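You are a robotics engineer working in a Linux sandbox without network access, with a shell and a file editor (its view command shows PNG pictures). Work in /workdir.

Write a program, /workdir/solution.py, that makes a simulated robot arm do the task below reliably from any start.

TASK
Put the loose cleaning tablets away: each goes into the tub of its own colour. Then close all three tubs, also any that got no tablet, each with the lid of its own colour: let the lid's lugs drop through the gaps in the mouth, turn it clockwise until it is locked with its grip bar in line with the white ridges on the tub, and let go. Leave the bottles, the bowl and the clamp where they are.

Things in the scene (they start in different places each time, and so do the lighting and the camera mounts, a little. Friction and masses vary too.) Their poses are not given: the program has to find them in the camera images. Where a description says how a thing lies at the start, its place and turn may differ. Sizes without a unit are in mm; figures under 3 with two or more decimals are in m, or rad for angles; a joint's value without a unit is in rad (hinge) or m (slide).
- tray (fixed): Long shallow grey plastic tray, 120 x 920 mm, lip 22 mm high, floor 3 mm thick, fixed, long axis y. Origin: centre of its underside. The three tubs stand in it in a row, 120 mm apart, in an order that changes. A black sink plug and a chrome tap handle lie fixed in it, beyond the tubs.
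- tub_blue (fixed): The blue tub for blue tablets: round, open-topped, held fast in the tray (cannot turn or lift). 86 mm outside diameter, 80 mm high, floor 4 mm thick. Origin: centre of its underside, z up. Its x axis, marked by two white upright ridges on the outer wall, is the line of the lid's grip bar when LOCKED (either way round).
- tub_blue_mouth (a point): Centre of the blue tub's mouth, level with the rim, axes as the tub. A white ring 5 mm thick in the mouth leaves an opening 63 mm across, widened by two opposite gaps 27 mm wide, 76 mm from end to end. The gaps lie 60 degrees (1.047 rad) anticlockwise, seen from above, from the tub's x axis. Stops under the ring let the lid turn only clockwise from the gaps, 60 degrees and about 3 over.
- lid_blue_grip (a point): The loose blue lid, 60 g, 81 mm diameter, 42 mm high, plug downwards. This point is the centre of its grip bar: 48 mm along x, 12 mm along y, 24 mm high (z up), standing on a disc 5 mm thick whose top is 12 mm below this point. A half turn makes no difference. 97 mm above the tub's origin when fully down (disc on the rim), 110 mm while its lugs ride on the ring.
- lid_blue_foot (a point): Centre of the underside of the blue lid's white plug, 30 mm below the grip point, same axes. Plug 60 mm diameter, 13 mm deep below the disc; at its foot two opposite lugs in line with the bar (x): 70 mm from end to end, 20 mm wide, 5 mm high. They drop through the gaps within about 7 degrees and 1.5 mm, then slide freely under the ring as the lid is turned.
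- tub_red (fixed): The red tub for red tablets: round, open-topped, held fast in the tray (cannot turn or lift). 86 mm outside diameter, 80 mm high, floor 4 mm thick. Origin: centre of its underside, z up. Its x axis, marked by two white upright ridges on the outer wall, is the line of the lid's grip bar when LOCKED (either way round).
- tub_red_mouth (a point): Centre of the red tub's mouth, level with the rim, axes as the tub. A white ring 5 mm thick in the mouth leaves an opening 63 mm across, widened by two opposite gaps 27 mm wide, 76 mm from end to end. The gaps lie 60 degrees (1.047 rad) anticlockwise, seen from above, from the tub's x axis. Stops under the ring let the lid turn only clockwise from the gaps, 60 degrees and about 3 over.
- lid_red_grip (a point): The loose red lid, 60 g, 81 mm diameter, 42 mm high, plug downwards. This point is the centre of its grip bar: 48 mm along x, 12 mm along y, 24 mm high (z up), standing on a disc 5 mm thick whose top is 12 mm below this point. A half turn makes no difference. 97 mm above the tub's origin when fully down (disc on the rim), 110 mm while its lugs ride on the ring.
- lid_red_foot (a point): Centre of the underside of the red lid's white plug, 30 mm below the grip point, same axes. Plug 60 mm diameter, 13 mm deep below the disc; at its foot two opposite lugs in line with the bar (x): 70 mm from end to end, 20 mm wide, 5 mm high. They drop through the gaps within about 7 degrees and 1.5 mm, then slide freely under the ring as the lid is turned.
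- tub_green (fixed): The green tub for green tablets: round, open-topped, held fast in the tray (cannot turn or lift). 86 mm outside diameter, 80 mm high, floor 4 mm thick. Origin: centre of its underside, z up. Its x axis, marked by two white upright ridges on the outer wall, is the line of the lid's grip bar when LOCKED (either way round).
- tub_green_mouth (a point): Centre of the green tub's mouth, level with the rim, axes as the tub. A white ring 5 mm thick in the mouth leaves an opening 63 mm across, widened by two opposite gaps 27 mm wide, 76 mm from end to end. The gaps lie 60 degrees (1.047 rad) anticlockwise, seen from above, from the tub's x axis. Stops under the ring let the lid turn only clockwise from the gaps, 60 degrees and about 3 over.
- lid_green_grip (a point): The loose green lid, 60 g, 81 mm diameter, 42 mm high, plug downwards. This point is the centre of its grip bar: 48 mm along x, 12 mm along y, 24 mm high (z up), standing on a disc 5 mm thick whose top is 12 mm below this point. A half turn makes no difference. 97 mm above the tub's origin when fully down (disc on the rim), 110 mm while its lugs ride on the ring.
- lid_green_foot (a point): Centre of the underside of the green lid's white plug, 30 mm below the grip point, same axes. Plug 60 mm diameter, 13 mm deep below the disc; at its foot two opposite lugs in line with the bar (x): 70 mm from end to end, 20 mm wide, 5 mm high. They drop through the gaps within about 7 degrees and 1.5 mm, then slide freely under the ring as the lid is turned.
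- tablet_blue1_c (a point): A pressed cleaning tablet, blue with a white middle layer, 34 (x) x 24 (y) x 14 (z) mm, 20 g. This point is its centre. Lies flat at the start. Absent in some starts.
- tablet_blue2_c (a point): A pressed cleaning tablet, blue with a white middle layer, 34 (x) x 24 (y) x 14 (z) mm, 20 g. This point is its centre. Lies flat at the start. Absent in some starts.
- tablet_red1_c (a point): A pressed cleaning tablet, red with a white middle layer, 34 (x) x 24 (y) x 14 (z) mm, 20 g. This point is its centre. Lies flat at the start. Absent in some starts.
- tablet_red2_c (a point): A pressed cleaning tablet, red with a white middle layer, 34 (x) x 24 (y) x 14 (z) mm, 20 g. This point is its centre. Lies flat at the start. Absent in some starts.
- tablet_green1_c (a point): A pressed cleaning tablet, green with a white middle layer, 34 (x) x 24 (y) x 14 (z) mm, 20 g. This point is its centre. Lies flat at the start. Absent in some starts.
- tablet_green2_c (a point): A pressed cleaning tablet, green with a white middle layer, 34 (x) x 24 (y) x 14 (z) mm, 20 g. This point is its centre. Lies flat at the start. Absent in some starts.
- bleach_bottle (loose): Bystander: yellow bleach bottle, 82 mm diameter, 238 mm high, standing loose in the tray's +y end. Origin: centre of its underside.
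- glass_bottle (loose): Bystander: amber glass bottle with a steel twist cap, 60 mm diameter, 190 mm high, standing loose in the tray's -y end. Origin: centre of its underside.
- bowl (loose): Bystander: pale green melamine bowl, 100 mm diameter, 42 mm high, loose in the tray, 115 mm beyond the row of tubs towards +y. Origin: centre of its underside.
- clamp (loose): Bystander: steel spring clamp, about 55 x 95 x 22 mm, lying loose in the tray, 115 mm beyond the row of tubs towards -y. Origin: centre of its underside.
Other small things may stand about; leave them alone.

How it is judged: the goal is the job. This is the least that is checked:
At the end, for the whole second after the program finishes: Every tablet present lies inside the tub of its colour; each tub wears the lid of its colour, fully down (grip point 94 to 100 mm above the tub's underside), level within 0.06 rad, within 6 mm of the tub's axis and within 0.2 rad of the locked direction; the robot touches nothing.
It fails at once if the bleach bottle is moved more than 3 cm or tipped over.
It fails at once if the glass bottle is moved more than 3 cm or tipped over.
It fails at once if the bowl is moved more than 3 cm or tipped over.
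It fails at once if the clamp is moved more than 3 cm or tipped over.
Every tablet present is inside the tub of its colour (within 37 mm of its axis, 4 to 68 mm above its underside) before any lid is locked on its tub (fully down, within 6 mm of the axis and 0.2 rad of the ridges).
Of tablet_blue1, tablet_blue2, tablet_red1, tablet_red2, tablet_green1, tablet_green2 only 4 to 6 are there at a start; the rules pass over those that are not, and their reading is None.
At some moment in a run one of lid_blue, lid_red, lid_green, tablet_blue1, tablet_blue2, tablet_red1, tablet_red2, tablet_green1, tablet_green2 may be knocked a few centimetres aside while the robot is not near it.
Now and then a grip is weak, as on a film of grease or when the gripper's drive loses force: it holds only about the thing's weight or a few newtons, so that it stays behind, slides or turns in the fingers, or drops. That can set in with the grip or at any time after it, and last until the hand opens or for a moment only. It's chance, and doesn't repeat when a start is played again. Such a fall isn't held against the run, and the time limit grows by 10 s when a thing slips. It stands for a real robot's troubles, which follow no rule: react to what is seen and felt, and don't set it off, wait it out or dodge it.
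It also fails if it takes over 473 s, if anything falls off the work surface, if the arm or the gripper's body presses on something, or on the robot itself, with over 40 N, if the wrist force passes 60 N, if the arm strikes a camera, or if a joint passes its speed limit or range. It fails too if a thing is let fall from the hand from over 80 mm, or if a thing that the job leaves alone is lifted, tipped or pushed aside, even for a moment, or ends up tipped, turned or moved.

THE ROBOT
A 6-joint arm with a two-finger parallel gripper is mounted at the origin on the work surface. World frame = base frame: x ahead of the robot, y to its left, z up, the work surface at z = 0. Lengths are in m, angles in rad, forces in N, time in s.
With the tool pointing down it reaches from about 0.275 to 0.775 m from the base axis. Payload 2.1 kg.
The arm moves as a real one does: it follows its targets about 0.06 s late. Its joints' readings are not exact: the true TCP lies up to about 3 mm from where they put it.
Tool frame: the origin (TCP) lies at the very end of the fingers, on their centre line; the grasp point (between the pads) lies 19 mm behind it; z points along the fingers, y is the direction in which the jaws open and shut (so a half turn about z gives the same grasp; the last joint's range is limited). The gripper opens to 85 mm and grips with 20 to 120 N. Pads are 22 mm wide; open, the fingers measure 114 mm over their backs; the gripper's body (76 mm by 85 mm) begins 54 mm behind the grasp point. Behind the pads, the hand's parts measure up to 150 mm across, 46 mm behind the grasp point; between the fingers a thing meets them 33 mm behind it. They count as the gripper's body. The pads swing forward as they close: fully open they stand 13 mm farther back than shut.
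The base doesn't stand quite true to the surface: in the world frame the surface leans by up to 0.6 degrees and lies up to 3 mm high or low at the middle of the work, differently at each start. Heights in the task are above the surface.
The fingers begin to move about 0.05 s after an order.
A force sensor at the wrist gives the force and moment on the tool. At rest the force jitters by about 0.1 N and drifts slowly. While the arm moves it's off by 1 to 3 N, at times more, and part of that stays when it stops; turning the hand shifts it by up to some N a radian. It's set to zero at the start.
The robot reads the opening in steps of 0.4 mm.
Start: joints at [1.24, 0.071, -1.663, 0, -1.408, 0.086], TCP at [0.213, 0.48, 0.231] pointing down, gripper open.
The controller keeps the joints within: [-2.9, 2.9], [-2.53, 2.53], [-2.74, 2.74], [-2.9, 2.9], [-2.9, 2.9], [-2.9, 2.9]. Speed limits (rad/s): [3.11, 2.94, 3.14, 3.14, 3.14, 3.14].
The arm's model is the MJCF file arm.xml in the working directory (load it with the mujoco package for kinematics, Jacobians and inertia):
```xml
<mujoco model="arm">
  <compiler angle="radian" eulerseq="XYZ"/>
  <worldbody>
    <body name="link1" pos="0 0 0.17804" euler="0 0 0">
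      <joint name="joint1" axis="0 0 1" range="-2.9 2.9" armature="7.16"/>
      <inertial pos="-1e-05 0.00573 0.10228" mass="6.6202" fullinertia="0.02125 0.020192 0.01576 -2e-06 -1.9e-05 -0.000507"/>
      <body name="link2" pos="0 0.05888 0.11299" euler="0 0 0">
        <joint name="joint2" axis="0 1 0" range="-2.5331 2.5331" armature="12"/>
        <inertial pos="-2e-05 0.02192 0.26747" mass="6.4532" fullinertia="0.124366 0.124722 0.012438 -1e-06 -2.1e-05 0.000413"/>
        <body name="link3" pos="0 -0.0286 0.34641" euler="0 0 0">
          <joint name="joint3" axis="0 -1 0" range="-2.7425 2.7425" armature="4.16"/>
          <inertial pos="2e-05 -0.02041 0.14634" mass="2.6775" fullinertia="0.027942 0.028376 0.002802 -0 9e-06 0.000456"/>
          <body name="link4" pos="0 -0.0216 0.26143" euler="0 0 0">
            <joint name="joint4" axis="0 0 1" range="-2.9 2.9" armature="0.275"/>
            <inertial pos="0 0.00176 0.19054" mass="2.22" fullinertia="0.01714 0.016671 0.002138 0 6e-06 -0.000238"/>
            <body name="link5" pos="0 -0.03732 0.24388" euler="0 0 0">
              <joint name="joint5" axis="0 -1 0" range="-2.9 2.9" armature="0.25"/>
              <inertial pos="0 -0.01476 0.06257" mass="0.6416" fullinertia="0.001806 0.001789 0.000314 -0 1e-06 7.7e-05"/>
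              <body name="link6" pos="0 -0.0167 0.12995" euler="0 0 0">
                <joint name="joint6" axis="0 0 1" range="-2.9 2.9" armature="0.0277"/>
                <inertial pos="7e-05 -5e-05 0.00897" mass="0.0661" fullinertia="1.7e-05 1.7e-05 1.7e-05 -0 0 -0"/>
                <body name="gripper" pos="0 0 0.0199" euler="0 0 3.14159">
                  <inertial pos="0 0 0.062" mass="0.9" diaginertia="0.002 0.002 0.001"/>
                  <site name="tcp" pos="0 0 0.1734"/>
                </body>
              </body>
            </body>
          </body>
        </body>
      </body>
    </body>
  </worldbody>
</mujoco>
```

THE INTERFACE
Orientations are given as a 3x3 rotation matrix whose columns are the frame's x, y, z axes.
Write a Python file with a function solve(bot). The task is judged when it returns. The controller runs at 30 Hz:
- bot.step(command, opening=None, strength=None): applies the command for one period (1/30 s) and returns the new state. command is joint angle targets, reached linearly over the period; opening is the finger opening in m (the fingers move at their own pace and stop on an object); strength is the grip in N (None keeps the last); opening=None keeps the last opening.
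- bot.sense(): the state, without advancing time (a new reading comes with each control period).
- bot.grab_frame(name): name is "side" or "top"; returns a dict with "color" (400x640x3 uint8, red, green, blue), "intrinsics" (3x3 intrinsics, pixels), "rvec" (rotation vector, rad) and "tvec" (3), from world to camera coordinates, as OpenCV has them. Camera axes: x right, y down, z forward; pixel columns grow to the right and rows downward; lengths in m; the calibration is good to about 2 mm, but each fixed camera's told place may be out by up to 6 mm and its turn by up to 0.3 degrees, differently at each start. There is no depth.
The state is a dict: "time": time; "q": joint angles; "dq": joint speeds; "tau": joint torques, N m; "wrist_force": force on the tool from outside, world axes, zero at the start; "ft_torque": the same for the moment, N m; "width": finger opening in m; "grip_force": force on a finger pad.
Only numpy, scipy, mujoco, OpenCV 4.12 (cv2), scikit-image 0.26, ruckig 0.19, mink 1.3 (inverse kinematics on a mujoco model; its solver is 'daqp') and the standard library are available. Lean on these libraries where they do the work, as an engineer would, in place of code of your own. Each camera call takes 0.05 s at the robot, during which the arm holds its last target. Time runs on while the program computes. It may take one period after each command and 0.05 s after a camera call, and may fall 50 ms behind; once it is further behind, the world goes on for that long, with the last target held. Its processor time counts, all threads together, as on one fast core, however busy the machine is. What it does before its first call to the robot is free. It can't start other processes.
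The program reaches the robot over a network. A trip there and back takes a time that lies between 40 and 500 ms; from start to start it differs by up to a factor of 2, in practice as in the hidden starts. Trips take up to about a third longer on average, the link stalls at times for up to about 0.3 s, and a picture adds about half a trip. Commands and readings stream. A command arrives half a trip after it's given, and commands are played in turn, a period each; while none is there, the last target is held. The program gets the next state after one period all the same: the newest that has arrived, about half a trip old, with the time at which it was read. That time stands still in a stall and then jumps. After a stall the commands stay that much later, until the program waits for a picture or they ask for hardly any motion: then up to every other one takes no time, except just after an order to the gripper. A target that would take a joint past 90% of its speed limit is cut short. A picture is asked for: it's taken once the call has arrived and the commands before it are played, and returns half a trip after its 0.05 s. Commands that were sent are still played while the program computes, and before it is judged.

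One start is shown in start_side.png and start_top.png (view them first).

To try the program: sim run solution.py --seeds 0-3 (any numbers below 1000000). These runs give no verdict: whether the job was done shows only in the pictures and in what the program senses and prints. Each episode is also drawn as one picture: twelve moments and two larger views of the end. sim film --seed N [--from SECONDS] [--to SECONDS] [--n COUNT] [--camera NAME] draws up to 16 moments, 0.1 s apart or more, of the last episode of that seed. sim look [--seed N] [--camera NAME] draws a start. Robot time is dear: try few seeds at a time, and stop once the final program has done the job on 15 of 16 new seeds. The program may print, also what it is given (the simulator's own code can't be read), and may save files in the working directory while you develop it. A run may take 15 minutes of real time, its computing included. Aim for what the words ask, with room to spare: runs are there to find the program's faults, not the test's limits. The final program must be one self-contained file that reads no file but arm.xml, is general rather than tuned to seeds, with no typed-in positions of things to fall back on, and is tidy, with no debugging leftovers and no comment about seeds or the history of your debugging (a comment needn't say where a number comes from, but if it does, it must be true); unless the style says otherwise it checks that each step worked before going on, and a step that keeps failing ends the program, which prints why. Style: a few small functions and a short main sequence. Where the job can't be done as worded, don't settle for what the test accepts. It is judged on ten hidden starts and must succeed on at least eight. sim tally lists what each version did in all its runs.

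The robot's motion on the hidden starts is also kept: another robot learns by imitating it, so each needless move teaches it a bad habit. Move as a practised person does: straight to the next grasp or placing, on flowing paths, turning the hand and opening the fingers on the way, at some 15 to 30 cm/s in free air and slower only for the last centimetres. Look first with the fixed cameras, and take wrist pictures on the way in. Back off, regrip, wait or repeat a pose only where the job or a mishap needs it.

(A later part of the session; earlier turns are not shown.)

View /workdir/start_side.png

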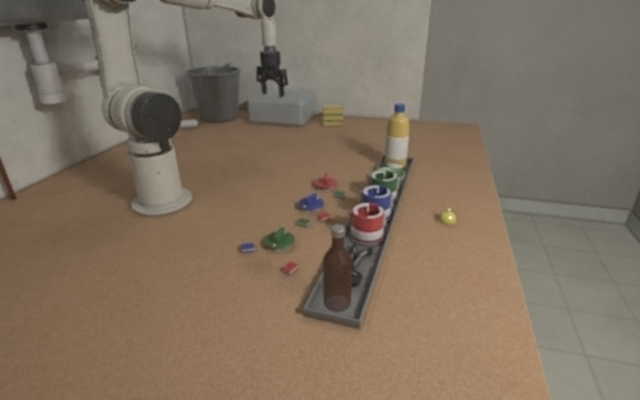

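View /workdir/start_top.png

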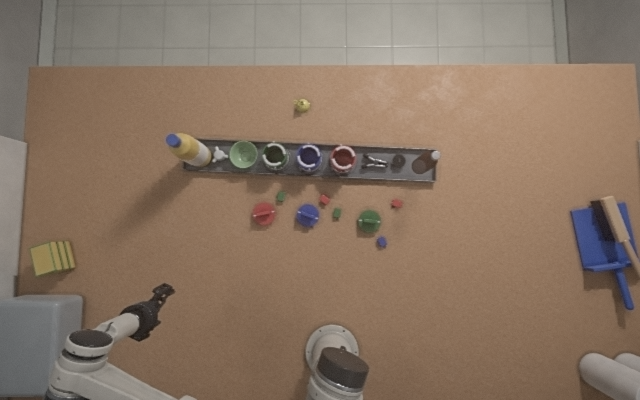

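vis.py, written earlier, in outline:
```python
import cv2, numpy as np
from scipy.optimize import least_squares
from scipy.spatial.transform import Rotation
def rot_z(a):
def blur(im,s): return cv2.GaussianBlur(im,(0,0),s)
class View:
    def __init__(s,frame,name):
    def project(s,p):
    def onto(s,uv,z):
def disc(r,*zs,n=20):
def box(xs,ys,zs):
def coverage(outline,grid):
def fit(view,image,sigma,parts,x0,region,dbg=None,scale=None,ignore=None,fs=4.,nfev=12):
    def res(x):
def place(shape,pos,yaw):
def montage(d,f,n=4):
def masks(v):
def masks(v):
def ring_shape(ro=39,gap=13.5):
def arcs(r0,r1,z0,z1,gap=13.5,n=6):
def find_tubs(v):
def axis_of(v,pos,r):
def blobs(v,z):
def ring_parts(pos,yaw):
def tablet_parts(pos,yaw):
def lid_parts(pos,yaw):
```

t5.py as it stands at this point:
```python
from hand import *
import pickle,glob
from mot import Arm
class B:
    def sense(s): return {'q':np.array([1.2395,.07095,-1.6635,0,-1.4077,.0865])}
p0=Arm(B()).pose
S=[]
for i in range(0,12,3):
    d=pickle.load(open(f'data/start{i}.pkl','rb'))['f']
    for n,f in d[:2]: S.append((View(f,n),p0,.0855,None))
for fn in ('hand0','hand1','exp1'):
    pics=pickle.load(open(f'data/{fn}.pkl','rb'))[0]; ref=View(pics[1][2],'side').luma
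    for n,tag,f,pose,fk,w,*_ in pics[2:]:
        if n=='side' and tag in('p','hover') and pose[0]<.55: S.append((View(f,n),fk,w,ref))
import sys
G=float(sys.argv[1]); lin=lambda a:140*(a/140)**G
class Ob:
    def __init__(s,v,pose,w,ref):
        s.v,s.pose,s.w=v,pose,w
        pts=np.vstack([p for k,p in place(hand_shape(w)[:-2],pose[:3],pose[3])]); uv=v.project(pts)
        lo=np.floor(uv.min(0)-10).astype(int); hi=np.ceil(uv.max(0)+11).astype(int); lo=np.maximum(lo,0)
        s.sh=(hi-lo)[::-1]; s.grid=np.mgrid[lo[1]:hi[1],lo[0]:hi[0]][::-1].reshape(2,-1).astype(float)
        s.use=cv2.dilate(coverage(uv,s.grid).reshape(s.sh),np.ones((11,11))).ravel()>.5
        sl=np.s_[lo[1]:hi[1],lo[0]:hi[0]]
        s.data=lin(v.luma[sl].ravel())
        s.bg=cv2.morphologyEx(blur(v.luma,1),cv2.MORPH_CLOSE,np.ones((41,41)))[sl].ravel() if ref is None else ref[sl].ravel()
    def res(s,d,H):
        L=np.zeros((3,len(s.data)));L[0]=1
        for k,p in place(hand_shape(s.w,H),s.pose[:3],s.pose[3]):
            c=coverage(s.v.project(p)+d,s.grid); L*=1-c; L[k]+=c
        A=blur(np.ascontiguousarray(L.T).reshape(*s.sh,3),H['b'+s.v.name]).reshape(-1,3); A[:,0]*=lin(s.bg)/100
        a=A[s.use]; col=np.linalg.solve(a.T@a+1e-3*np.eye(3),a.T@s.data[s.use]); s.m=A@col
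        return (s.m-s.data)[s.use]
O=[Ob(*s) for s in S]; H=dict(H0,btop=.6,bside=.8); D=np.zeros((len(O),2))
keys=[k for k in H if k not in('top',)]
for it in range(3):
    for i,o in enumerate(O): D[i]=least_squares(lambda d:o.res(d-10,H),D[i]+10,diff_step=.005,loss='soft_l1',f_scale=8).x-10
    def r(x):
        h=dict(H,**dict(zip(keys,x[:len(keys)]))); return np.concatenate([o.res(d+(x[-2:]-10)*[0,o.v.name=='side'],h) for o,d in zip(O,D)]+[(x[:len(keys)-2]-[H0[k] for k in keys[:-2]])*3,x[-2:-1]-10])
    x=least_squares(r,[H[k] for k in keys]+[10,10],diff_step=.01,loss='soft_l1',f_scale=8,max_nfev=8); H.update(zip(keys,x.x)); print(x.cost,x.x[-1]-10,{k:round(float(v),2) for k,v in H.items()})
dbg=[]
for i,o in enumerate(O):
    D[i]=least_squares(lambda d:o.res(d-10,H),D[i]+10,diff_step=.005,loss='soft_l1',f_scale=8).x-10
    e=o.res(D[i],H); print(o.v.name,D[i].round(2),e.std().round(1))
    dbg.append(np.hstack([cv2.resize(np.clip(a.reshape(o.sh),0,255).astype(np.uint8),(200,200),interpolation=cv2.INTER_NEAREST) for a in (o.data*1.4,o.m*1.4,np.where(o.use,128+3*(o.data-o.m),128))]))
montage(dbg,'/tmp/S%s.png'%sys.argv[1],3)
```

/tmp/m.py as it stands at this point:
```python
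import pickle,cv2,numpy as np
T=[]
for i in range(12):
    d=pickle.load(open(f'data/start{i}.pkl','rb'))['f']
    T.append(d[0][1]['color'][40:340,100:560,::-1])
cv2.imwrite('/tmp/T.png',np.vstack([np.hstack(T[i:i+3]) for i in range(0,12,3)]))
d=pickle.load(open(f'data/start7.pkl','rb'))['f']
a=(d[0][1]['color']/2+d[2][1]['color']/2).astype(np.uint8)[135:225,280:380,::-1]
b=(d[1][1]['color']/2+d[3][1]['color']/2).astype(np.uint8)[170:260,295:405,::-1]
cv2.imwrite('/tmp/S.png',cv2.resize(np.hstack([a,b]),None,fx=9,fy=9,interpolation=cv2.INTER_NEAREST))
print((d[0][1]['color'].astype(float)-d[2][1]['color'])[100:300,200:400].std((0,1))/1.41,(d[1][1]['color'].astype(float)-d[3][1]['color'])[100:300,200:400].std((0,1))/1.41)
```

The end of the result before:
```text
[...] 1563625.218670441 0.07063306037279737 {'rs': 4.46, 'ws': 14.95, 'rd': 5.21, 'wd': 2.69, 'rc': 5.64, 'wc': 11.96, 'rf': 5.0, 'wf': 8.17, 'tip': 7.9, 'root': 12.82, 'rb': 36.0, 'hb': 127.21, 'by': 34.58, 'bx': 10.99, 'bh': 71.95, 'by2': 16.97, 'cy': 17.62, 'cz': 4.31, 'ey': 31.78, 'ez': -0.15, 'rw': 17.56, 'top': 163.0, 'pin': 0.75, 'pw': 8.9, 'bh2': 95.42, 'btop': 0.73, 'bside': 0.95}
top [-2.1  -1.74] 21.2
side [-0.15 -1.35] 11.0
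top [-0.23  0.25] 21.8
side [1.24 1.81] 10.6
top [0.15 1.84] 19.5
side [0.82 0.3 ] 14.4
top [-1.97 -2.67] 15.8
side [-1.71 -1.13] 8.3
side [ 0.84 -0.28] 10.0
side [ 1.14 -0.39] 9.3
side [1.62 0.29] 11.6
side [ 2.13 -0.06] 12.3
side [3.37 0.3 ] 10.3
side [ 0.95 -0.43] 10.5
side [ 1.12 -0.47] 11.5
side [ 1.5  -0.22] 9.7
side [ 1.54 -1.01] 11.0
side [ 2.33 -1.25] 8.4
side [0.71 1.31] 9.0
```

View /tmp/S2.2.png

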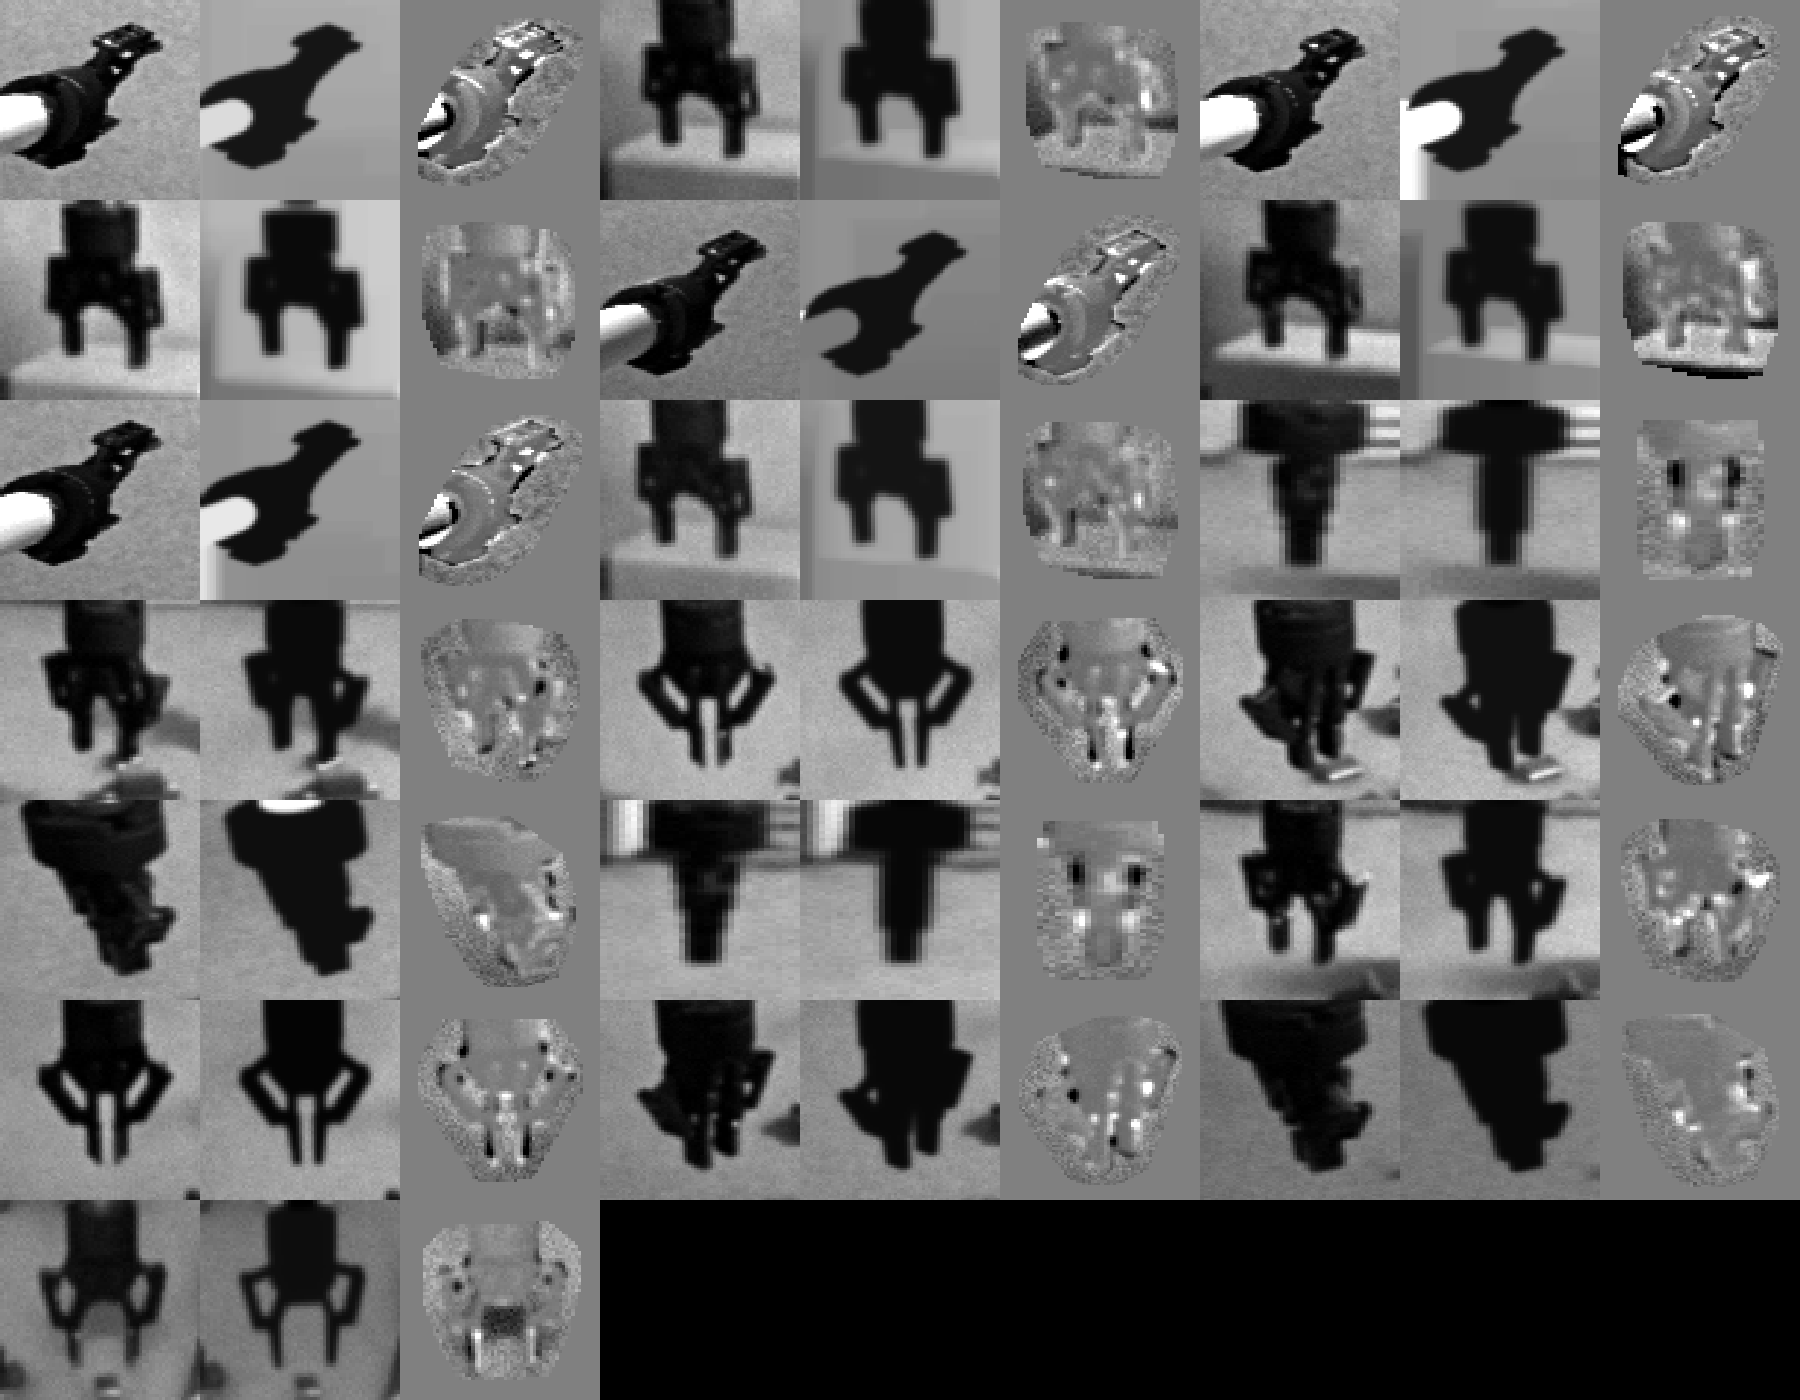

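```bash
cd /workdir; cat > hand.py <<'E'
from vis import *
H0=dict(rs=5,ws=19.5,ws2=13,rd=6,wd=6,rc=6,wc=12,wc2=12,rf=5.5,wf=9,tip=8,root=14,rb=37,hb=127,by=35,bx=11,bh=72,by2=17,cy=18,cz=5,ey=31.5,ez=1,top=163,pw=10,pw2=10,bh2=95,rb2=33,hb2=112)
def link(a,b,r,w,w2):
    t=np.arange(8)*np.pi/4
    return np.array([[s*x,p[0]+r*np.cos(k),p[1]+r*np.sin(k)] for s in(-1,1) for p,x in((a,w),(b,w2)) for k in t])*MM
def hand_shape(width,H=H0):
    g=type('o',(),H); half=width/MM/2
    A=np.array([13.2,101.7]); B=np.array([7.45+half,101.7-np.sqrt(57.5**2-(half-5.75)**2)])
    th=np.arctan2(37,44)-np.arcsin((half-5.75)/57.5)
    C=B+[g.cy,g.cz]; D=np.array([30.6,107.7]); E=D+rot_z(-th)[:2,:2]@[g.ey,g.ez]
    f=[link(A,B,g.rs,g.ws,g.ws2),link(D,E,g.rd,g.wd,g.wd),link(E,C,g.rc,g.wc,g.wc2),link(B,C,g.rf,g.wf,g.wf),
       np.r_[box((-g.pw,g.pw),(half,half+g.tip),(B[1]-44.5,)),box((-g.pw2,g.pw2),(half,half+g.root),(B[1],))]]
    return [(1,p*[1,s,1]) for p in f for s in(1,-1)]+[(1,np.r_[box((-g.bx,g.bx),(-g.by2,g.by2),(g.bh,)),box((-g.bx,g.bx),(-g.by,g.by),(g.bh2,125))]),(1,disc(g.rb,g.hb,g.top)),(2,disc(30,g.top+10,260))]
E
python - <<'E'
s=open('t5.py').read()
s=s.replace("        sl=np.s_","        s.use&=coverage(v.project(disc(36,165,300)+pose[:3]),s.grid)<.5\n        sl=np.s_").replace("not in('top',)","not in('top','rb2','hb2')").replace("range(0,12,3)","range(0,12,2)").replace("range(3):\n    for i,o","range(3):\n    for i,o")
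open('t5.py','w').write(s)
E
OMP_NUM_THREADS=1 python t5.py 2.2
```

View /tmp/S2.2.png

```text
1199615.3697091267 0.05234785661416197 {'rs': 5.68, 'ws': 19.47, 'ws2': 12.1, 'rd': 5.08, 'wd': 3.76, 'rc': 6.16, 'wc': 11.95, 'wc2': 11.96, 'rf': 5.5, 'wf': 7.46, 'tip': 7.57, 'root': 14.5, 'rb': 36.29, 'hb': 127.02, 'by': 37.27, 'bx': 7.76, 'bh': 71.47, 'by2': 17.63, 'cy': 17.71, 'cz': 4.91, 'ey': 31.52, 'ez': 0.99, 'top': 163.0, 'pw': 9.72, 'pw2': 8.11, 'bh2': 97.04, 'rb2': 33.0, 'hb2': 112.0, 'btop': 0.48, 'bside': 0.86}
1193988.6209857105 0.03340576847848453 {'rs': 5.72, 'ws': 19.43, 'ws2': 11.93, 'rd': 4.91, 'wd': 4.01, 'rc': 6.22, 'wc': 11.92, 'wc2': 11.86, 'rf': 5.5, 'wf': 7.3, 'tip': 7.4, 'root': 14.62, 'rb': 36.23, 'hb': 127.23, 'by': 37.3, 'bx': 7.77, 'bh': 71.53, 'by2': 17.61, 'cy': 17.69, 'cz': 5.11, 'ey': 31.49, 'ez': 1.12, 'top': 163.0, 'pw': 9.62, 'pw2': 8.16, 'bh2': 97.12, 'rb2': 33.0, 'hb2': 112.0, 'btop': 0.47, 'bside': 0.86}
1192866.2372899808 0.02662518562849492 {'rs': 5.73, 'ws': 19.4, 'ws2': 11.84, 'rd': 4.85, 'wd': 4.18, 'rc': 6.23, 'wc': 11.93, 'wc2': 11.82, 'rf': 5.48, 'wf': 7.24, 'tip': 7.31, 'root': 14.68, 'rb': 36.21, 'hb': 127.36, 'by': 37.29, 'bx': 7.86, 'bh': 71.62, 'by2': 17.61, 'cy': 17.68, 'cz': 5.22, 'ey': 31.46, 'ez': 1.21, 'top': 163.0, 'pw': 9.58, 'pw2': 8.19, 'bh2': 97.2, 'rb2': 33.0, 'hb2': 112.0, 'btop': 0.47, 'bside': 0.86}
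top [-1.68 -1.88] 16.7
side [-0.13 -1.08] 10.7
top [-1.3  -1.73] 10.1
side [0.52 0.39] 10.7
top [-0.44  0.43] 13.6
side [-1.48 -0.63] 6.6
top [0.41 1.67] 11.3
side [0.86 0.58] 15.7
top [-0.14 -0.26] 13.6
side [-0.33  0.82] 8.1
top [-0.53 -0.44] 11.6
side [-0.03 -2.57] 9.9
side [0.88 0.01] 6.7
side [ 1.16 -0.03] 8.2
side [1.64 0.5 ] 11.5
side [2.28 0.37] 10.7
side [3.34 0.68] 8.4
side [ 1.02 -0.13] 7.0
side [ 1.12 -0.08] 10.4
side [1.53 0.02] 9.5
side [ 1.62 -0.6 ] 8.9
side [ 2.28 -0.81] 6.4
side [0.71 1.52] 9.9
```

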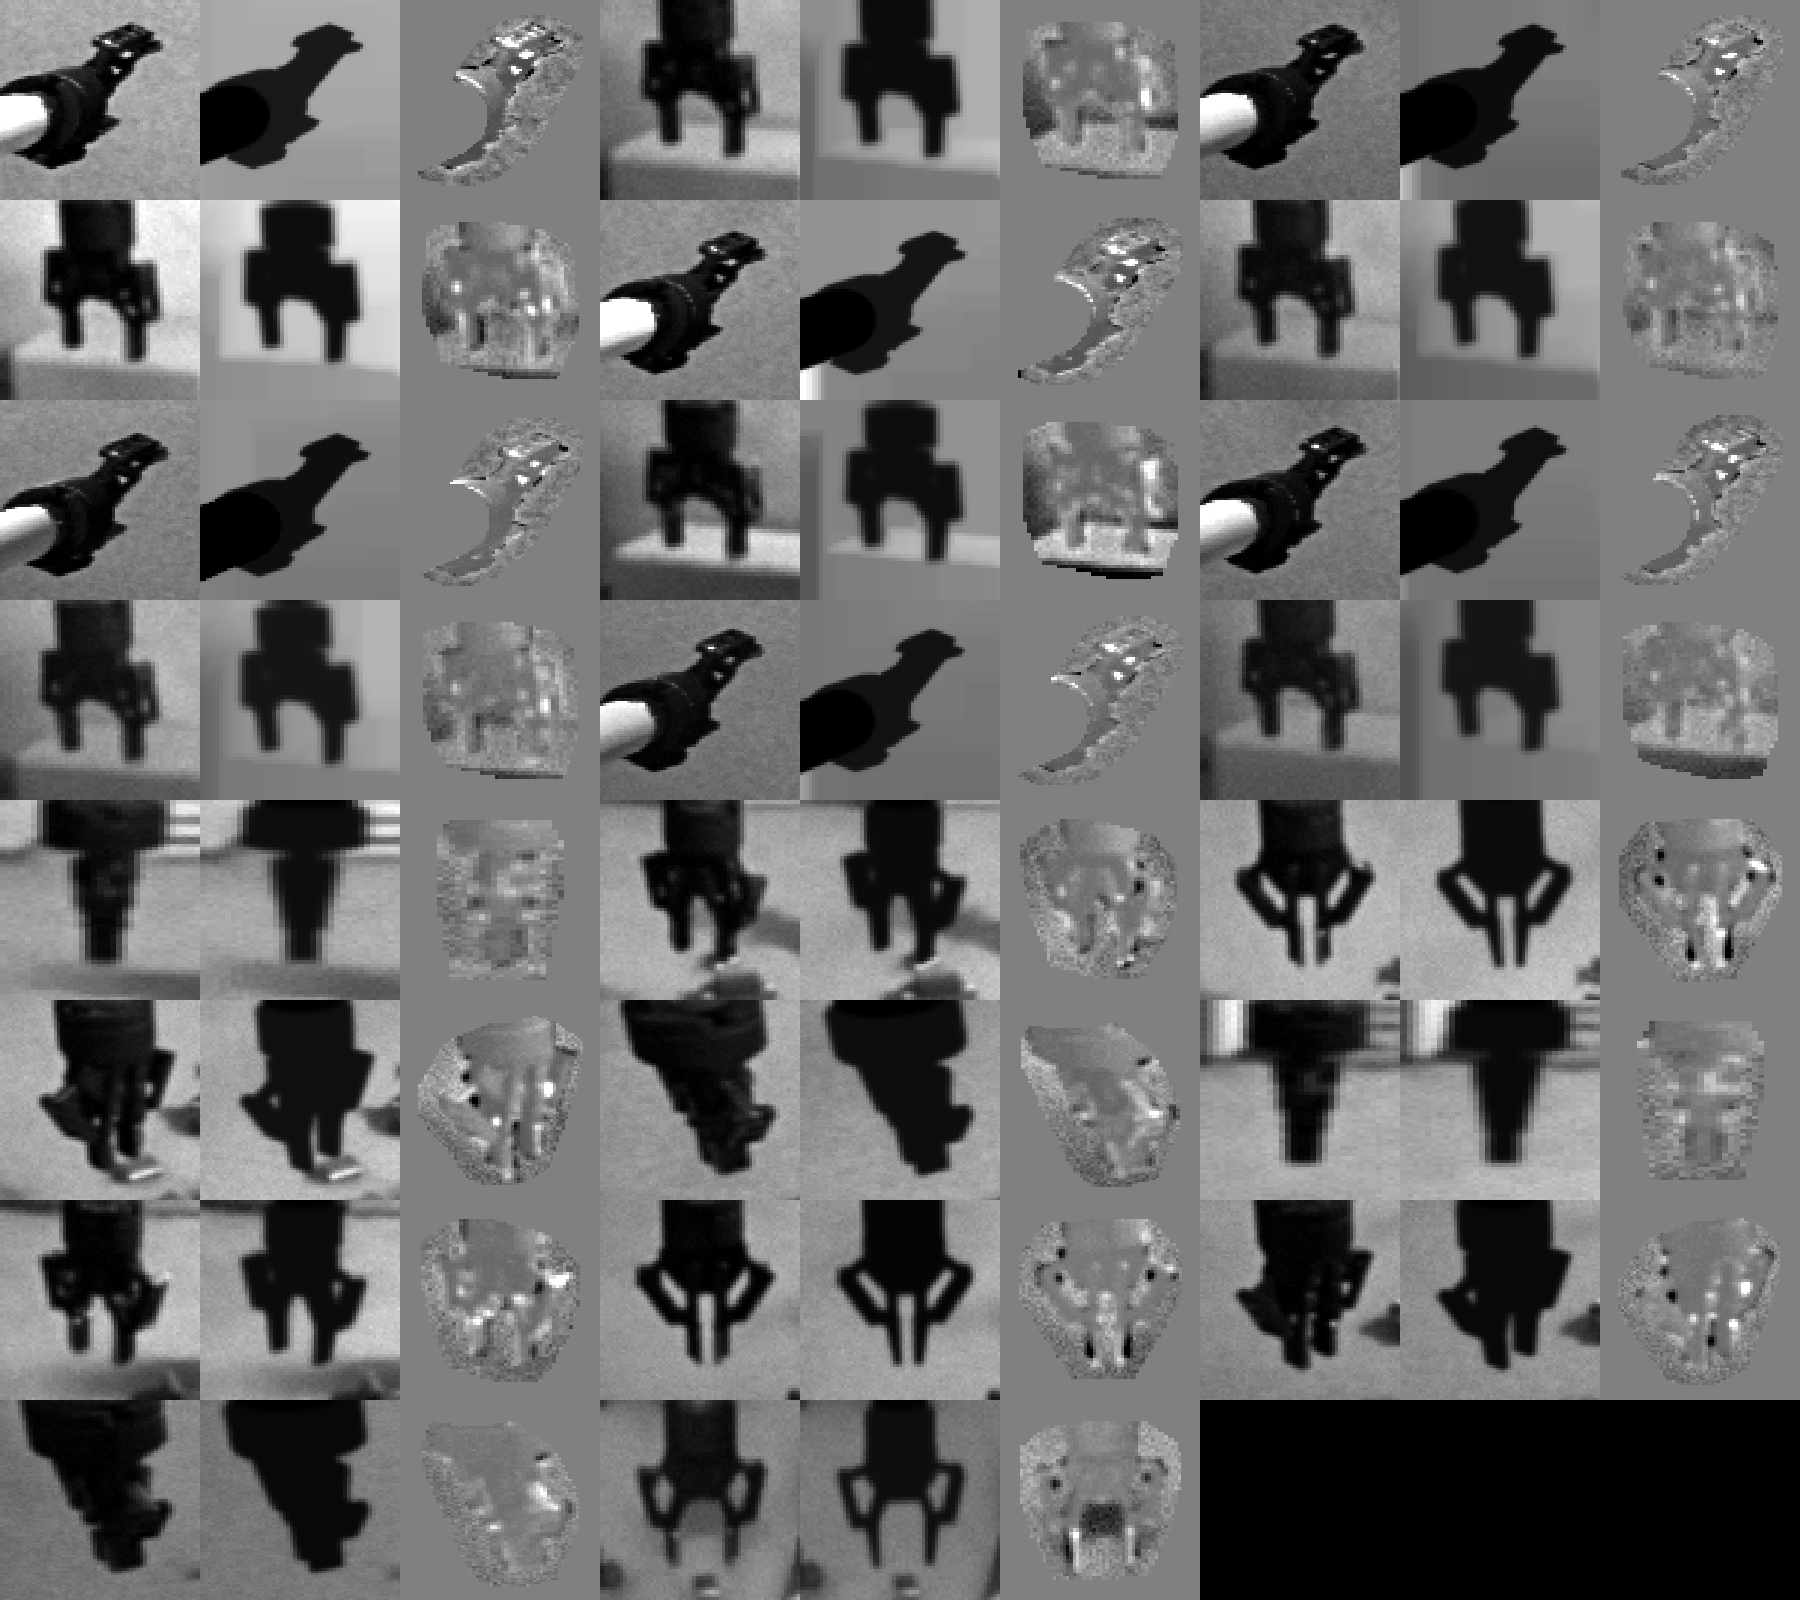

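```bash
cd /workdir; cat > part_vision.py <<'E'
"""Put the loose tablets into the tubs of their colour, then lock a lid on every tub.

The top camera finds the things. The side camera sees the same things and the
hand, which ties both cameras and the work surface to the arm's own readings.
A pose is (x, y, z, yaw) with the tool pointing down.
"""
from dataclasses import dataclass

import cv2
import mink
import mujoco
import numpy as np
from scipy.optimize import least_squares

cv2.setNumThreads(1)

MM = 1e-3
COLOURS = ("red", "green", "blue")
# Height above the work surface of the face by which a thing is located.
HEIGHT = {"tub": 83 * MM, "lid": 18 * MM, "tablet": 14 * MM}
TUB_PITCH = 120 * MM
LOCK_TURN = np.pi / 3
LUMA_BLUR = {"top": 0.5, "side": 0.85}  # pixels
CHROMA_BLUR = 1.65


class Failure(Exception):
    """A step that cannot be done or keeps failing."""


def rot_z(angle):
    c, s = np.cos(angle), np.sin(angle)
    return np.array([[c, -s, 0], [s, c, 0], [0, 0, 1]])


def half_turn(angle):
    """The angle, brought into [-pi/2, pi/2) by half turns."""
    return (angle + np.pi / 2) % np.pi - np.pi / 2


def blur(image, sigma):
    return cv2.GaussianBlur(image, (0, 0), sigma)


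# ---------------------------------------------------------------- shapes
# A shape is a list of (layer, convex solids) in mm, painted in order. Each entry
# covers the overlap of its solids; each layer has one colour; layer 0 is the background.

def disc(radius, *heights):
    angles = np.arange(20) * np.pi / 10
    return np.array([[1.008 * radius * np.cos(a), 1.008 * radius * np.sin(a), z]
                     for z in heights for a in angles])


def box(xs, ys, zs):
    return np.array([[x, y, z] for x in xs for y in ys for z in zs], float)


def link(a, b, radius, half_a, half_b):
    """A rounded bar between two (y, z) pivots, with a half width in x at each."""
    return np.array([[side * half, p[0] + radius * np.cos(t), p[1] + radius * np.sin(t)]
                     for side in (-1, 1) for p, half in ((a, half_a), (b, half_b))
                     for t in np.arange(8) * np.pi / 4])


def hand_shape(opening):
    """The gripper's body and finger linkages, z up from the TCP."""
    half = opening / MM / 2
    swing = np.arcsin((half - 5.75) / 57.5)
    inner, driver = np.array([13.2, 101.7]), np.array([30.6, 107.7])
    wrist = inner + 57.5 * np.array([np.sin(swing), -np.cos(swing)])
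    heel = wrist + [17.7, 5.2]
    knuckle = driver + rot_z(swing - 0.7)[:2, :2] @ [31.5, 1.2]
    finger = [link(inner, wrist, 5.7, 19.4, 11.8), link(driver, knuckle, 4.9, 4.2, 4.2),
              link(knuckle, heel, 6.2, 11.9, 11.9), link(wrist, heel, 5.5, 7.2, 7.2),
              np.r_[box((-9.6, 9.6), (half, half + 7.3), [wrist[1] - 44.5]),
                    box((-8.2, 8.2), (half, half + 14.7), [wrist[1]])]]
    palm = np.r_[box((-8, 8), (-17.6, 17.6), [71.6]), box((-8, 8), (-37.3, 37.3), (97, 125))]
    solids = [part * [1, side, 1] for part in finger for side in (1, -1)]
    return [(1, [solid]) for solid in solids + [palm, disc(36.2, 127.4, 163)]]


GAPS = box((-40, 40), (-13.5, 13.5), [0])
MOUTH = [(1, [disc(43, 0, -20)]), (2, [disc(43, 0)]), (3, [disc(38, 0)]),  # x along the gaps
         (4, [disc(31.5, 0)]), (5, [disc(31.5, 0), disc(31.5, -5)]), (6, [disc(38, 0), GAPS]),
         (5, [disc(28, 0), disc(31.5, -5)])]
BAR = [(3, [box((-24, 24), (-6, 6), (0, 24))]), (4, [box((-24, 24), (-6, 6), [24])])]
LID = [(1, [disc(40.5, 0, -5)]), (2, [disc(40.5, 0)])] + BAR
LID_MARKS = [(1, [box((26, 38), (-2, 2), [0])]), (2, [box((-38, -26), (-2, 2), [0])])] + BAR
TABLET = [(1, [box((-17, 17), (-12, 12), (-14, 0))]), (2, [box((-17, 17), (-12, 12), [0])])]


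# ---------------------------------------------------------------- pictures

@dataclass
class Camera:
    intrinsics: np.ndarray
    rotation: np.ndarray
    eye: np.ndarray

    def project(self, points):
        p = (points - self.eye) @ (self.intrinsics @ self.rotation).T
        return p[..., :2] / p[..., 2:]

    def back_project(self, pixel, height, surface):
        """Where a pixel's ray is `height` above the plane z = surface . (x, y, 1)."""
        pixel = np.asarray(pixel, float)
        ray = np.insert(pixel, 2, 1, axis=-1) @ np.linalg.inv(self.intrinsics @ self.rotation).T
        normal = np.array([-surface[0], -surface[1], 1])
        return self.eye + ray * np.asarray((height + surface[2] - self.eye @ normal) / (ray @ normal))[..., None]


class Picture:
    """A frame split into linear brightness, hue, and tint (colour less that of the surface)."""

    def __init__(self, bot, name):
        frame = bot.grab_frame(name)
        rotation = cv2.Rodrigues(np.array(frame["rvec"], float))[0]
        self.name = name
        self.told = Camera(np.array(frame["intrinsics"], float), rotation, -rotation.T @ np.ravel(frame["tvec"]))
        ycc = cv2.cvtColor(frame["color"].astype(np.float32), cv2.COLOR_RGB2YCrCb)
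        soft = blur(ycc[..., 0], 1.5)[..., None] + 1
        hue = ycc[..., 1:] / soft
        self.hue = hue - np.median(hue[100:300:4, 120:520:4], axis=(0, 1))
        self.tint = self.hue * soft
        self.light = 140 * (ycc[..., 0] / 140) ** 2.2
        red, blue = self.hue[..., 0], self.hue[..., 1]
        self.masks = {"red": (red > 0.12) & (red + blue > 0.13),
                      "green": (red < -0.12) & (red + blue < -0.11),
                      "blue": blue > 0.24}


def coverage(outline, grid):
    """How much of each pixel of the grid the convex hull of the outline covers."""
    hull = outline[cv2.convexHull(outline.astype(np.float32), returnPoints=False).ravel()]
    edges = np.roll(hull, -1, 0) - hull
    normals = edges[:, ::-1] * [-1, 1] / (np.hypot(*edges.T)[:, None] + 1e-9)
    return np.clip((normals @ grid - (normals * hull).sum(1)[:, None]).min(0) + 0.5, 0, 1)


def fit_shape(camera, image, sigma, shape, pose, margin, turn=True, search=0, ignore=None, backdrop=None):
    """Shift (and turn) a drawing of the shape until it matches the image.

    The pixels within `margin` of the drawing count, less those in `ignore`. The layers' colours
    are fitted too. Returns the pixel of the shape's origin, its yaw, and the unexplained share.
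    """
    def outlines(yaw):
        turned = rot_z(yaw).T * MM
        return [(layer, [camera.project(s @ turned + pose[:3]) for s in solids]) for layer, solids in shape]

    def draw(drawing, shift):
        layers = np.zeros((1 + max(layer for layer, _ in shape), grid.shape[1]))
        layers[0] = 1
        for layer, parts in drawing:
            cover = np.prod([coverage(part + shift, grid) for part in parts], axis=0)
            layers *= 1 - cover
            layers[layer] += cover
        return blur(layers.T.reshape(*size[::-1], -1), sigma).reshape(grid.shape[1], -1)

    def patch(source, shift):
        return cv2.getRectSubPix(source, size, tuple(centre + shift)).reshape(grid.shape[1], -1)

    def misfit(layers, shift, use):
        data, layers = pixels(shift)[use], layers[use]
        if backdrop is not None:
            layers[:, 0] *= patch(backdrop, shift)[use, 0] / 100
        colours = np.linalg.solve(layers.T @ layers + 1e-3 * np.eye(layers.shape[1]), layers.T @ data)
        return layers @ colours - data, data - data.mean(0)

    def pixels(shift):
        return np.hstack([patch(channel, shift) for channel in channels]).astype(float)

    channels = cv2.split(image)
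    drawing = outlines(pose[3])
    corners = np.vstack([parts[0] for _, parts in drawing])
    low, high = np.floor(corners.min(0) - margin - 3), np.ceil(corners.max(0) + margin + 3)
    size, centre = tuple((high - low + 1).astype(int).tolist()), (low + high) / 2
    grid = np.mgrid[low[1]:high[1] + 1, low[0]:high[0] + 1][::-1].reshape(2, -1)
    use = np.ones(1, bool)
    raise NotImplementedError
E
echo
```

```bash
cd /workdir; python - <<'E'
s=open('part_vision.py').read()
s=s[:s.index('def fit_shape')]
s=s.replace("from scipy.optimize import least_squares","from scipy.optimize import approx_fprime, least_squares")
s=s.replace("LID_MARKS = [(1,","LID_MARKS = [(0, [disc(39, 0)]),\n             (1,")
s+='''def grow(mask, pixels):
    kernel = cv2.getStructuringElement(cv2.MORPH_ELLIPSE, (2 * pixels + 1,) * 2)
    return cv2.dilate(mask.astype(np.uint8), kernel) > 0


def fit_shape(camera, image, sigma, shape, pose, margin=0, search=0, turn=False, ignore=None, backdrop=None):
    """Shift, and if asked turn, a blurred drawing of the shape until it matches the image.

    Pixels within `margin` of the drawing count, except those in `ignore`. The layers' colours are
    fitted too. Returns the pixel of the shape's origin, its yaw and the share left unexplained.
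    """
    def outlines(x):
        turned = rot_z(pose[3] + (0.1 * x[2] if turn else 0)).T * MM
        return [(layer, [camera.project(s @ turned + pose[:3]) + x[:2] for s in solids]) for layer, solids in shape]

    def draw(x):
        layers = np.zeros((1 + max(layer for layer, _ in shape), rows.size))
        layers[0] = 1
        for layer, parts in outlines(x):
            cover = np.prod([coverage(part, grid) for part in parts], axis=0)
            layers *= 1 - cover
            layers[layer] += cover
        return blur(layers.T.reshape(*rows.shape, -1), sigma)

    def compare(layers, inside, shift):
        """The misfit to the image under a whole-pixel shift, and the image's own variation."""
        at = ((rows[inside] + shift[1]).clip(0, image.shape[0] - 1), (cols[inside] + shift[0]).clip(0, image.shape[1] - 1))
        layers, data = layers[inside], image[at].reshape(inside.sum(), -1)
        if backdrop is not None:
            layers[:, 0] *= backdrop[at] / 100
        keep = np.ones(len(data), bool) if ignore is None else ~ignore[at]
        layers, data = layers[keep], data[keep]
        colours = np.linalg.solve(layers.T @ layers + 1e-3 * np.eye(layers.shape[1]), layers.T @ data)
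        return (layers @ colours - data).ravel(), (data - data.sum(0) / max(len(data), 1)).ravel()

    def misfit(x):
        return compare(draw(x), inside, coarse)[0]

    def explained(shift):
        error, variation = compare(first, inside, shift)
        return variation @ variation - error @ error

    start = np.zeros(2 + turn)
    parts = [parts[0] for _, parts in outlines(start)]
    low, high = np.vstack(parts).min(0).astype(int) - margin - 3, np.vstack(parts).max(0).astype(int) + margin + 5
    rows, cols = np.mgrid[low[1]:high[1], low[0]:high[0]]
    grid = np.array([cols.ravel(), rows.ravel()], float)
    inside = grow(np.max([coverage(part, grid) for part in parts], axis=0).reshape(rows.shape) > 0.5, margin)
    first = draw(start)
    coarse = max(((u, v) for u in range(-search, search + 1) for v in range(-search, search + 1)), key=explained)
    error, variation = compare(first, inside, coarse)
    if len(error) < 30:
        return camera.project(pose[:3]), pose[3], 1.0
    fit = least_squares(misfit, start, lambda x: approx_fprime(x, misfit, 0.03), loss="soft_l1",
                        f_scale=0.2 * variation.std() + 0.1, ftol=2e-3, xtol=1e-2, max_nfev=8)
    yaw = pose[3] + (0.1 * fit.x[2] if turn else 0)
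    return camera.project(pose[:3]) + coarse + fit.x[:2], yaw, fit.fun @ fit.fun / (variation @ variation + 1)


def around(picture, camera, centre, radius):
    """Directions over a half turn, and the brightness at both ends of each on a level circle."""
    angles = np.arange(72) * np.pi / 36
    pixels = camera.project(centre + radius * np.c_[np.cos(angles), np.sin(angles), 0 * angles])[None]
    light = cv2.remap(picture.light, pixels.astype(np.float32), None, cv2.INTER_LINEAR)
    return angles[:36], light.reshape(2, 36)
'''
open('part_vision.py','w').write(s)
E
cat > t6.py <<'E'
from part_vision import *
import vis,pickle,time
np.set_printoptions(precision=2,suppress=True,linewidth=200)
class B:
    def __init__(s,f): s.f=f
    def grab_frame(s,n): return s.f
FLAT=np.zeros(3)
def sect(n=8):
    out=[]
    for k in range(n):
        a=np.linspace(k-.1,k+1.1,5)*2*np.pi/n
        out.append((1+k,[np.r_[np.c_[40.6*np.cos(a),40.6*np.sin(a),-1+0*a],[[0,0,0]]]]))
    return out+[(n+1,[disc(26,0)])]
D=[]
for i in range(12):
    d=pickle.load(open(f'data/start{i}.pkl','rb'))['f']
    tubs,lids,tabs=vis.survey(vis.View(d[0][1],'top')); P=Picture(B(d[0][1]),'top'); cam=P.told
    for c,l in lids.items():
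        ig=grow(np.any(list(P.masks.values()),0),2); u=cam.project(l[:3]); ig&=np.hypot(*(np.mgrid[:400,:640]-u[::-1,None,None]))>15
        a,y,e=fit_shape(cam,P.light,.5,LID_MARKS,l,turn=True)
        l=np.r_[l[:3],y]
        b=fit_shape(cam,P.tint,1.65,LID,l,4,ignore=ig)[0]
        s=fit_shape(cam,P.tint,1.65,sect(),l,4,ignore=ig)[0]
        h=fit_shape(cam,P.hue*100,1.65,LID,l,4,ignore=ig)[0]
        m=fit_shape(cam,P.tint,1.65,LID+[(5,[box((26,38),(-2,2),[0])]),(5,[box((-26,-38),(-2,2),[0])]),(6,[disc(26,0)])],l,4,ignore=ig)[0]
        R=rot_z(y)[:2,:2]
        w=[(cam.back_project(x,.018,FLAT)-cam.back_project(a,.018,FLAT))[:2]*1e3 for x in (b,s,h,m)]
        print(i,c,round(np.degrees(y)),round(e,2),*[x@R for x in w]); D.append([x@R for x in w]+w)
D=np.array(D); print(D.mean(0).T,np.sqrt((D**2).mean(0)).T)
E
OMP_NUM_THREADS=1 python t6.py
```

```text
0 red 103 0.3 [ 0.26 -0.66] [0.19 2.07] [0.59 1.04] [ 0.02 -0.21]
0 green -1 0.3 [1.08 0.56] [0.83 1.05] [0.7 0.3] [1.2  0.68]
0 blue 35 0.32 [0.74 0.09] [0.23 0.51] [-0.03  0.44] [0.71 0.06]
1 red 15 0.44 [-0.76  1.61] [-0.82  3.95] [-1.27  4.  ] [-0.34  1.53]
1 green 82 0.35 [-0.16  0.34] [0.19 0.29] [0.35 0.64] [-0.22  0.04]
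1 blue 78 0.28 [ 0.36 -0.23] [1.26 0.38] [0.73 0.44] [ 0.44 -0.02]
2 red 71 0.33 [ 0.02 -0.09] [-0.69  2.33] [-0.76  1.91] [-0.14  0.07]
2 green 35 0.36 [ 2.2  -0.08] [1.88 1.38] [0.87 0.77] [ 2.4  -0.04]
2 blue 5 0.14 [-0.86  0.52] [-1.24  0.49] [-1.29  0.29] [-0.77  0.65]
3 red 59 0.39 [0.89 0.09] [0.03 2.58] [-0.09  1.46] [1.12 0.23]
3 green 165 0.32 [-0.    0.36] [0.01 0.98] [ 1.01 -0.06] [-0.26  0.4 ]
3 blue 144 0.32 [-0.81 -0.55] [-0.29  0.63] [-0.64  0.44] [-0.74 -0.33]
4 red 48 0.4 [-0.63  0.47] [-2.37  2.18] [-2.   1.8] [-1.13  0.99]
4 green 16 0.36 [0.16 0.24] [-0.19  0.92] [-0.57  0.38] [0.12 0.31]
4 blue 43 0.38 [-0.07 -0.62] [-0.05  0.82] [0.24 0.01] [-0.26 -0.69]
5 red 52 0.37 [ 0.4  -0.94] [0.22 1.82] [-0.15  1.04] [ 0.29 -0.41]
5 green 60 0.32 [-0.16 -1.52] [-0.26  1.35] [-0.51  0.88] [-0.4  -1.43]
5 blue 61 0.23 [ 0.1 -0.7] [-0.26  1.36] [0.76 1.66] [ 0.02 -0.61]
6 red 164 0.47 [-0.96 -0.33] [-0.32  1.79] [-0.68  0.55] [-0.94  0.  ]
6 green 6 0.34 [1.33 0.47] [ 0.5  -0.66] [0.74 0.43] [1.32 0.45]
6 blue 116 0.25 [-0.17 -1.48] [-0.1   1.27] [-0.93  0.22] [-0.16 -1.59]
7 red 70 0.31 [-0.11 -0.05] [-0.52  2.24] [-1.2   0.94] [ 0.32 -0.09]
7 green 161 0.44 [-1.63 -0.75] [-1.14 -0.27] [-0.29  0.06] [-1.62 -0.71]
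7 blue 57 0.28 [1.26 0.32] [0.16 1.08] [0.11 1.7 ] [1.18 0.43]
8 red 168 0.36 [1.91 0.19] [3.16 0.82] [3.02 1.05] [1.77 0.27]
8 green 168 0.32 [ 0.22 -1.48] [0.13 0.48] [ 0.8  -1.07] [ 0.18 -1.3 ]
8 blue 9 0.18 [-2.55  0.31] [-2.87  0.44] [-3.66  0.23] [-2.46  0.33]
9 red 93 0.4 [-0.2  -0.44] [1.31 1.68] [0.46 1.33] [ 0.34 -0.28]
9 green 86 0.34 [-0.62 -1.31] [0.36 1.04] [-0.67  0.98] [-0.39 -1.63]
9 blue 19 0.31 [1.91 0.78] [1.47 0.64] [1.83 2.35] [1.92 0.81]
10 red 9 0.23 [-3.88  0.28] [-5.1   0.58] [-4.36  0.36] [-3.91  0.26]
10 green 1 0.71 [-0.45 -4.33] [-0.35  0.59] [-1.01 -2.  ] [-0.5  -4.11]
10 blue 15 0.21 [-0.35  0.74] [-0.7   0.71] [-0.74  0.44] [-0.22  0.84]
11 red 62 0.39 [ 0.18 -0.14] [-1.14  2.33] [-0.99  1.87] [-0.12  0.18]
11 green 14 0.31 [ 0.49 -0.13] [0.16 0.95] [-0.32  0.16] [ 0.63 -0.06]
11 blue 65 0.28 [ 0.38 -1.23] [-0.09  1.03] [0.04 0.69] [ 0.46 -1.43]
[[-0.01 -0.18 -0.28 -0.    0.22 -1.05 -0.95  0.19]
 [-0.27  1.16  0.77 -0.18  0.1   0.4   0.27  0.12]] [[1.15 1.36 1.34 1.16 1.21 1.71 1.53 1.21]
 [1.02 1.45 1.25 1.   0.95 1.01 1.01 0.95]]
```

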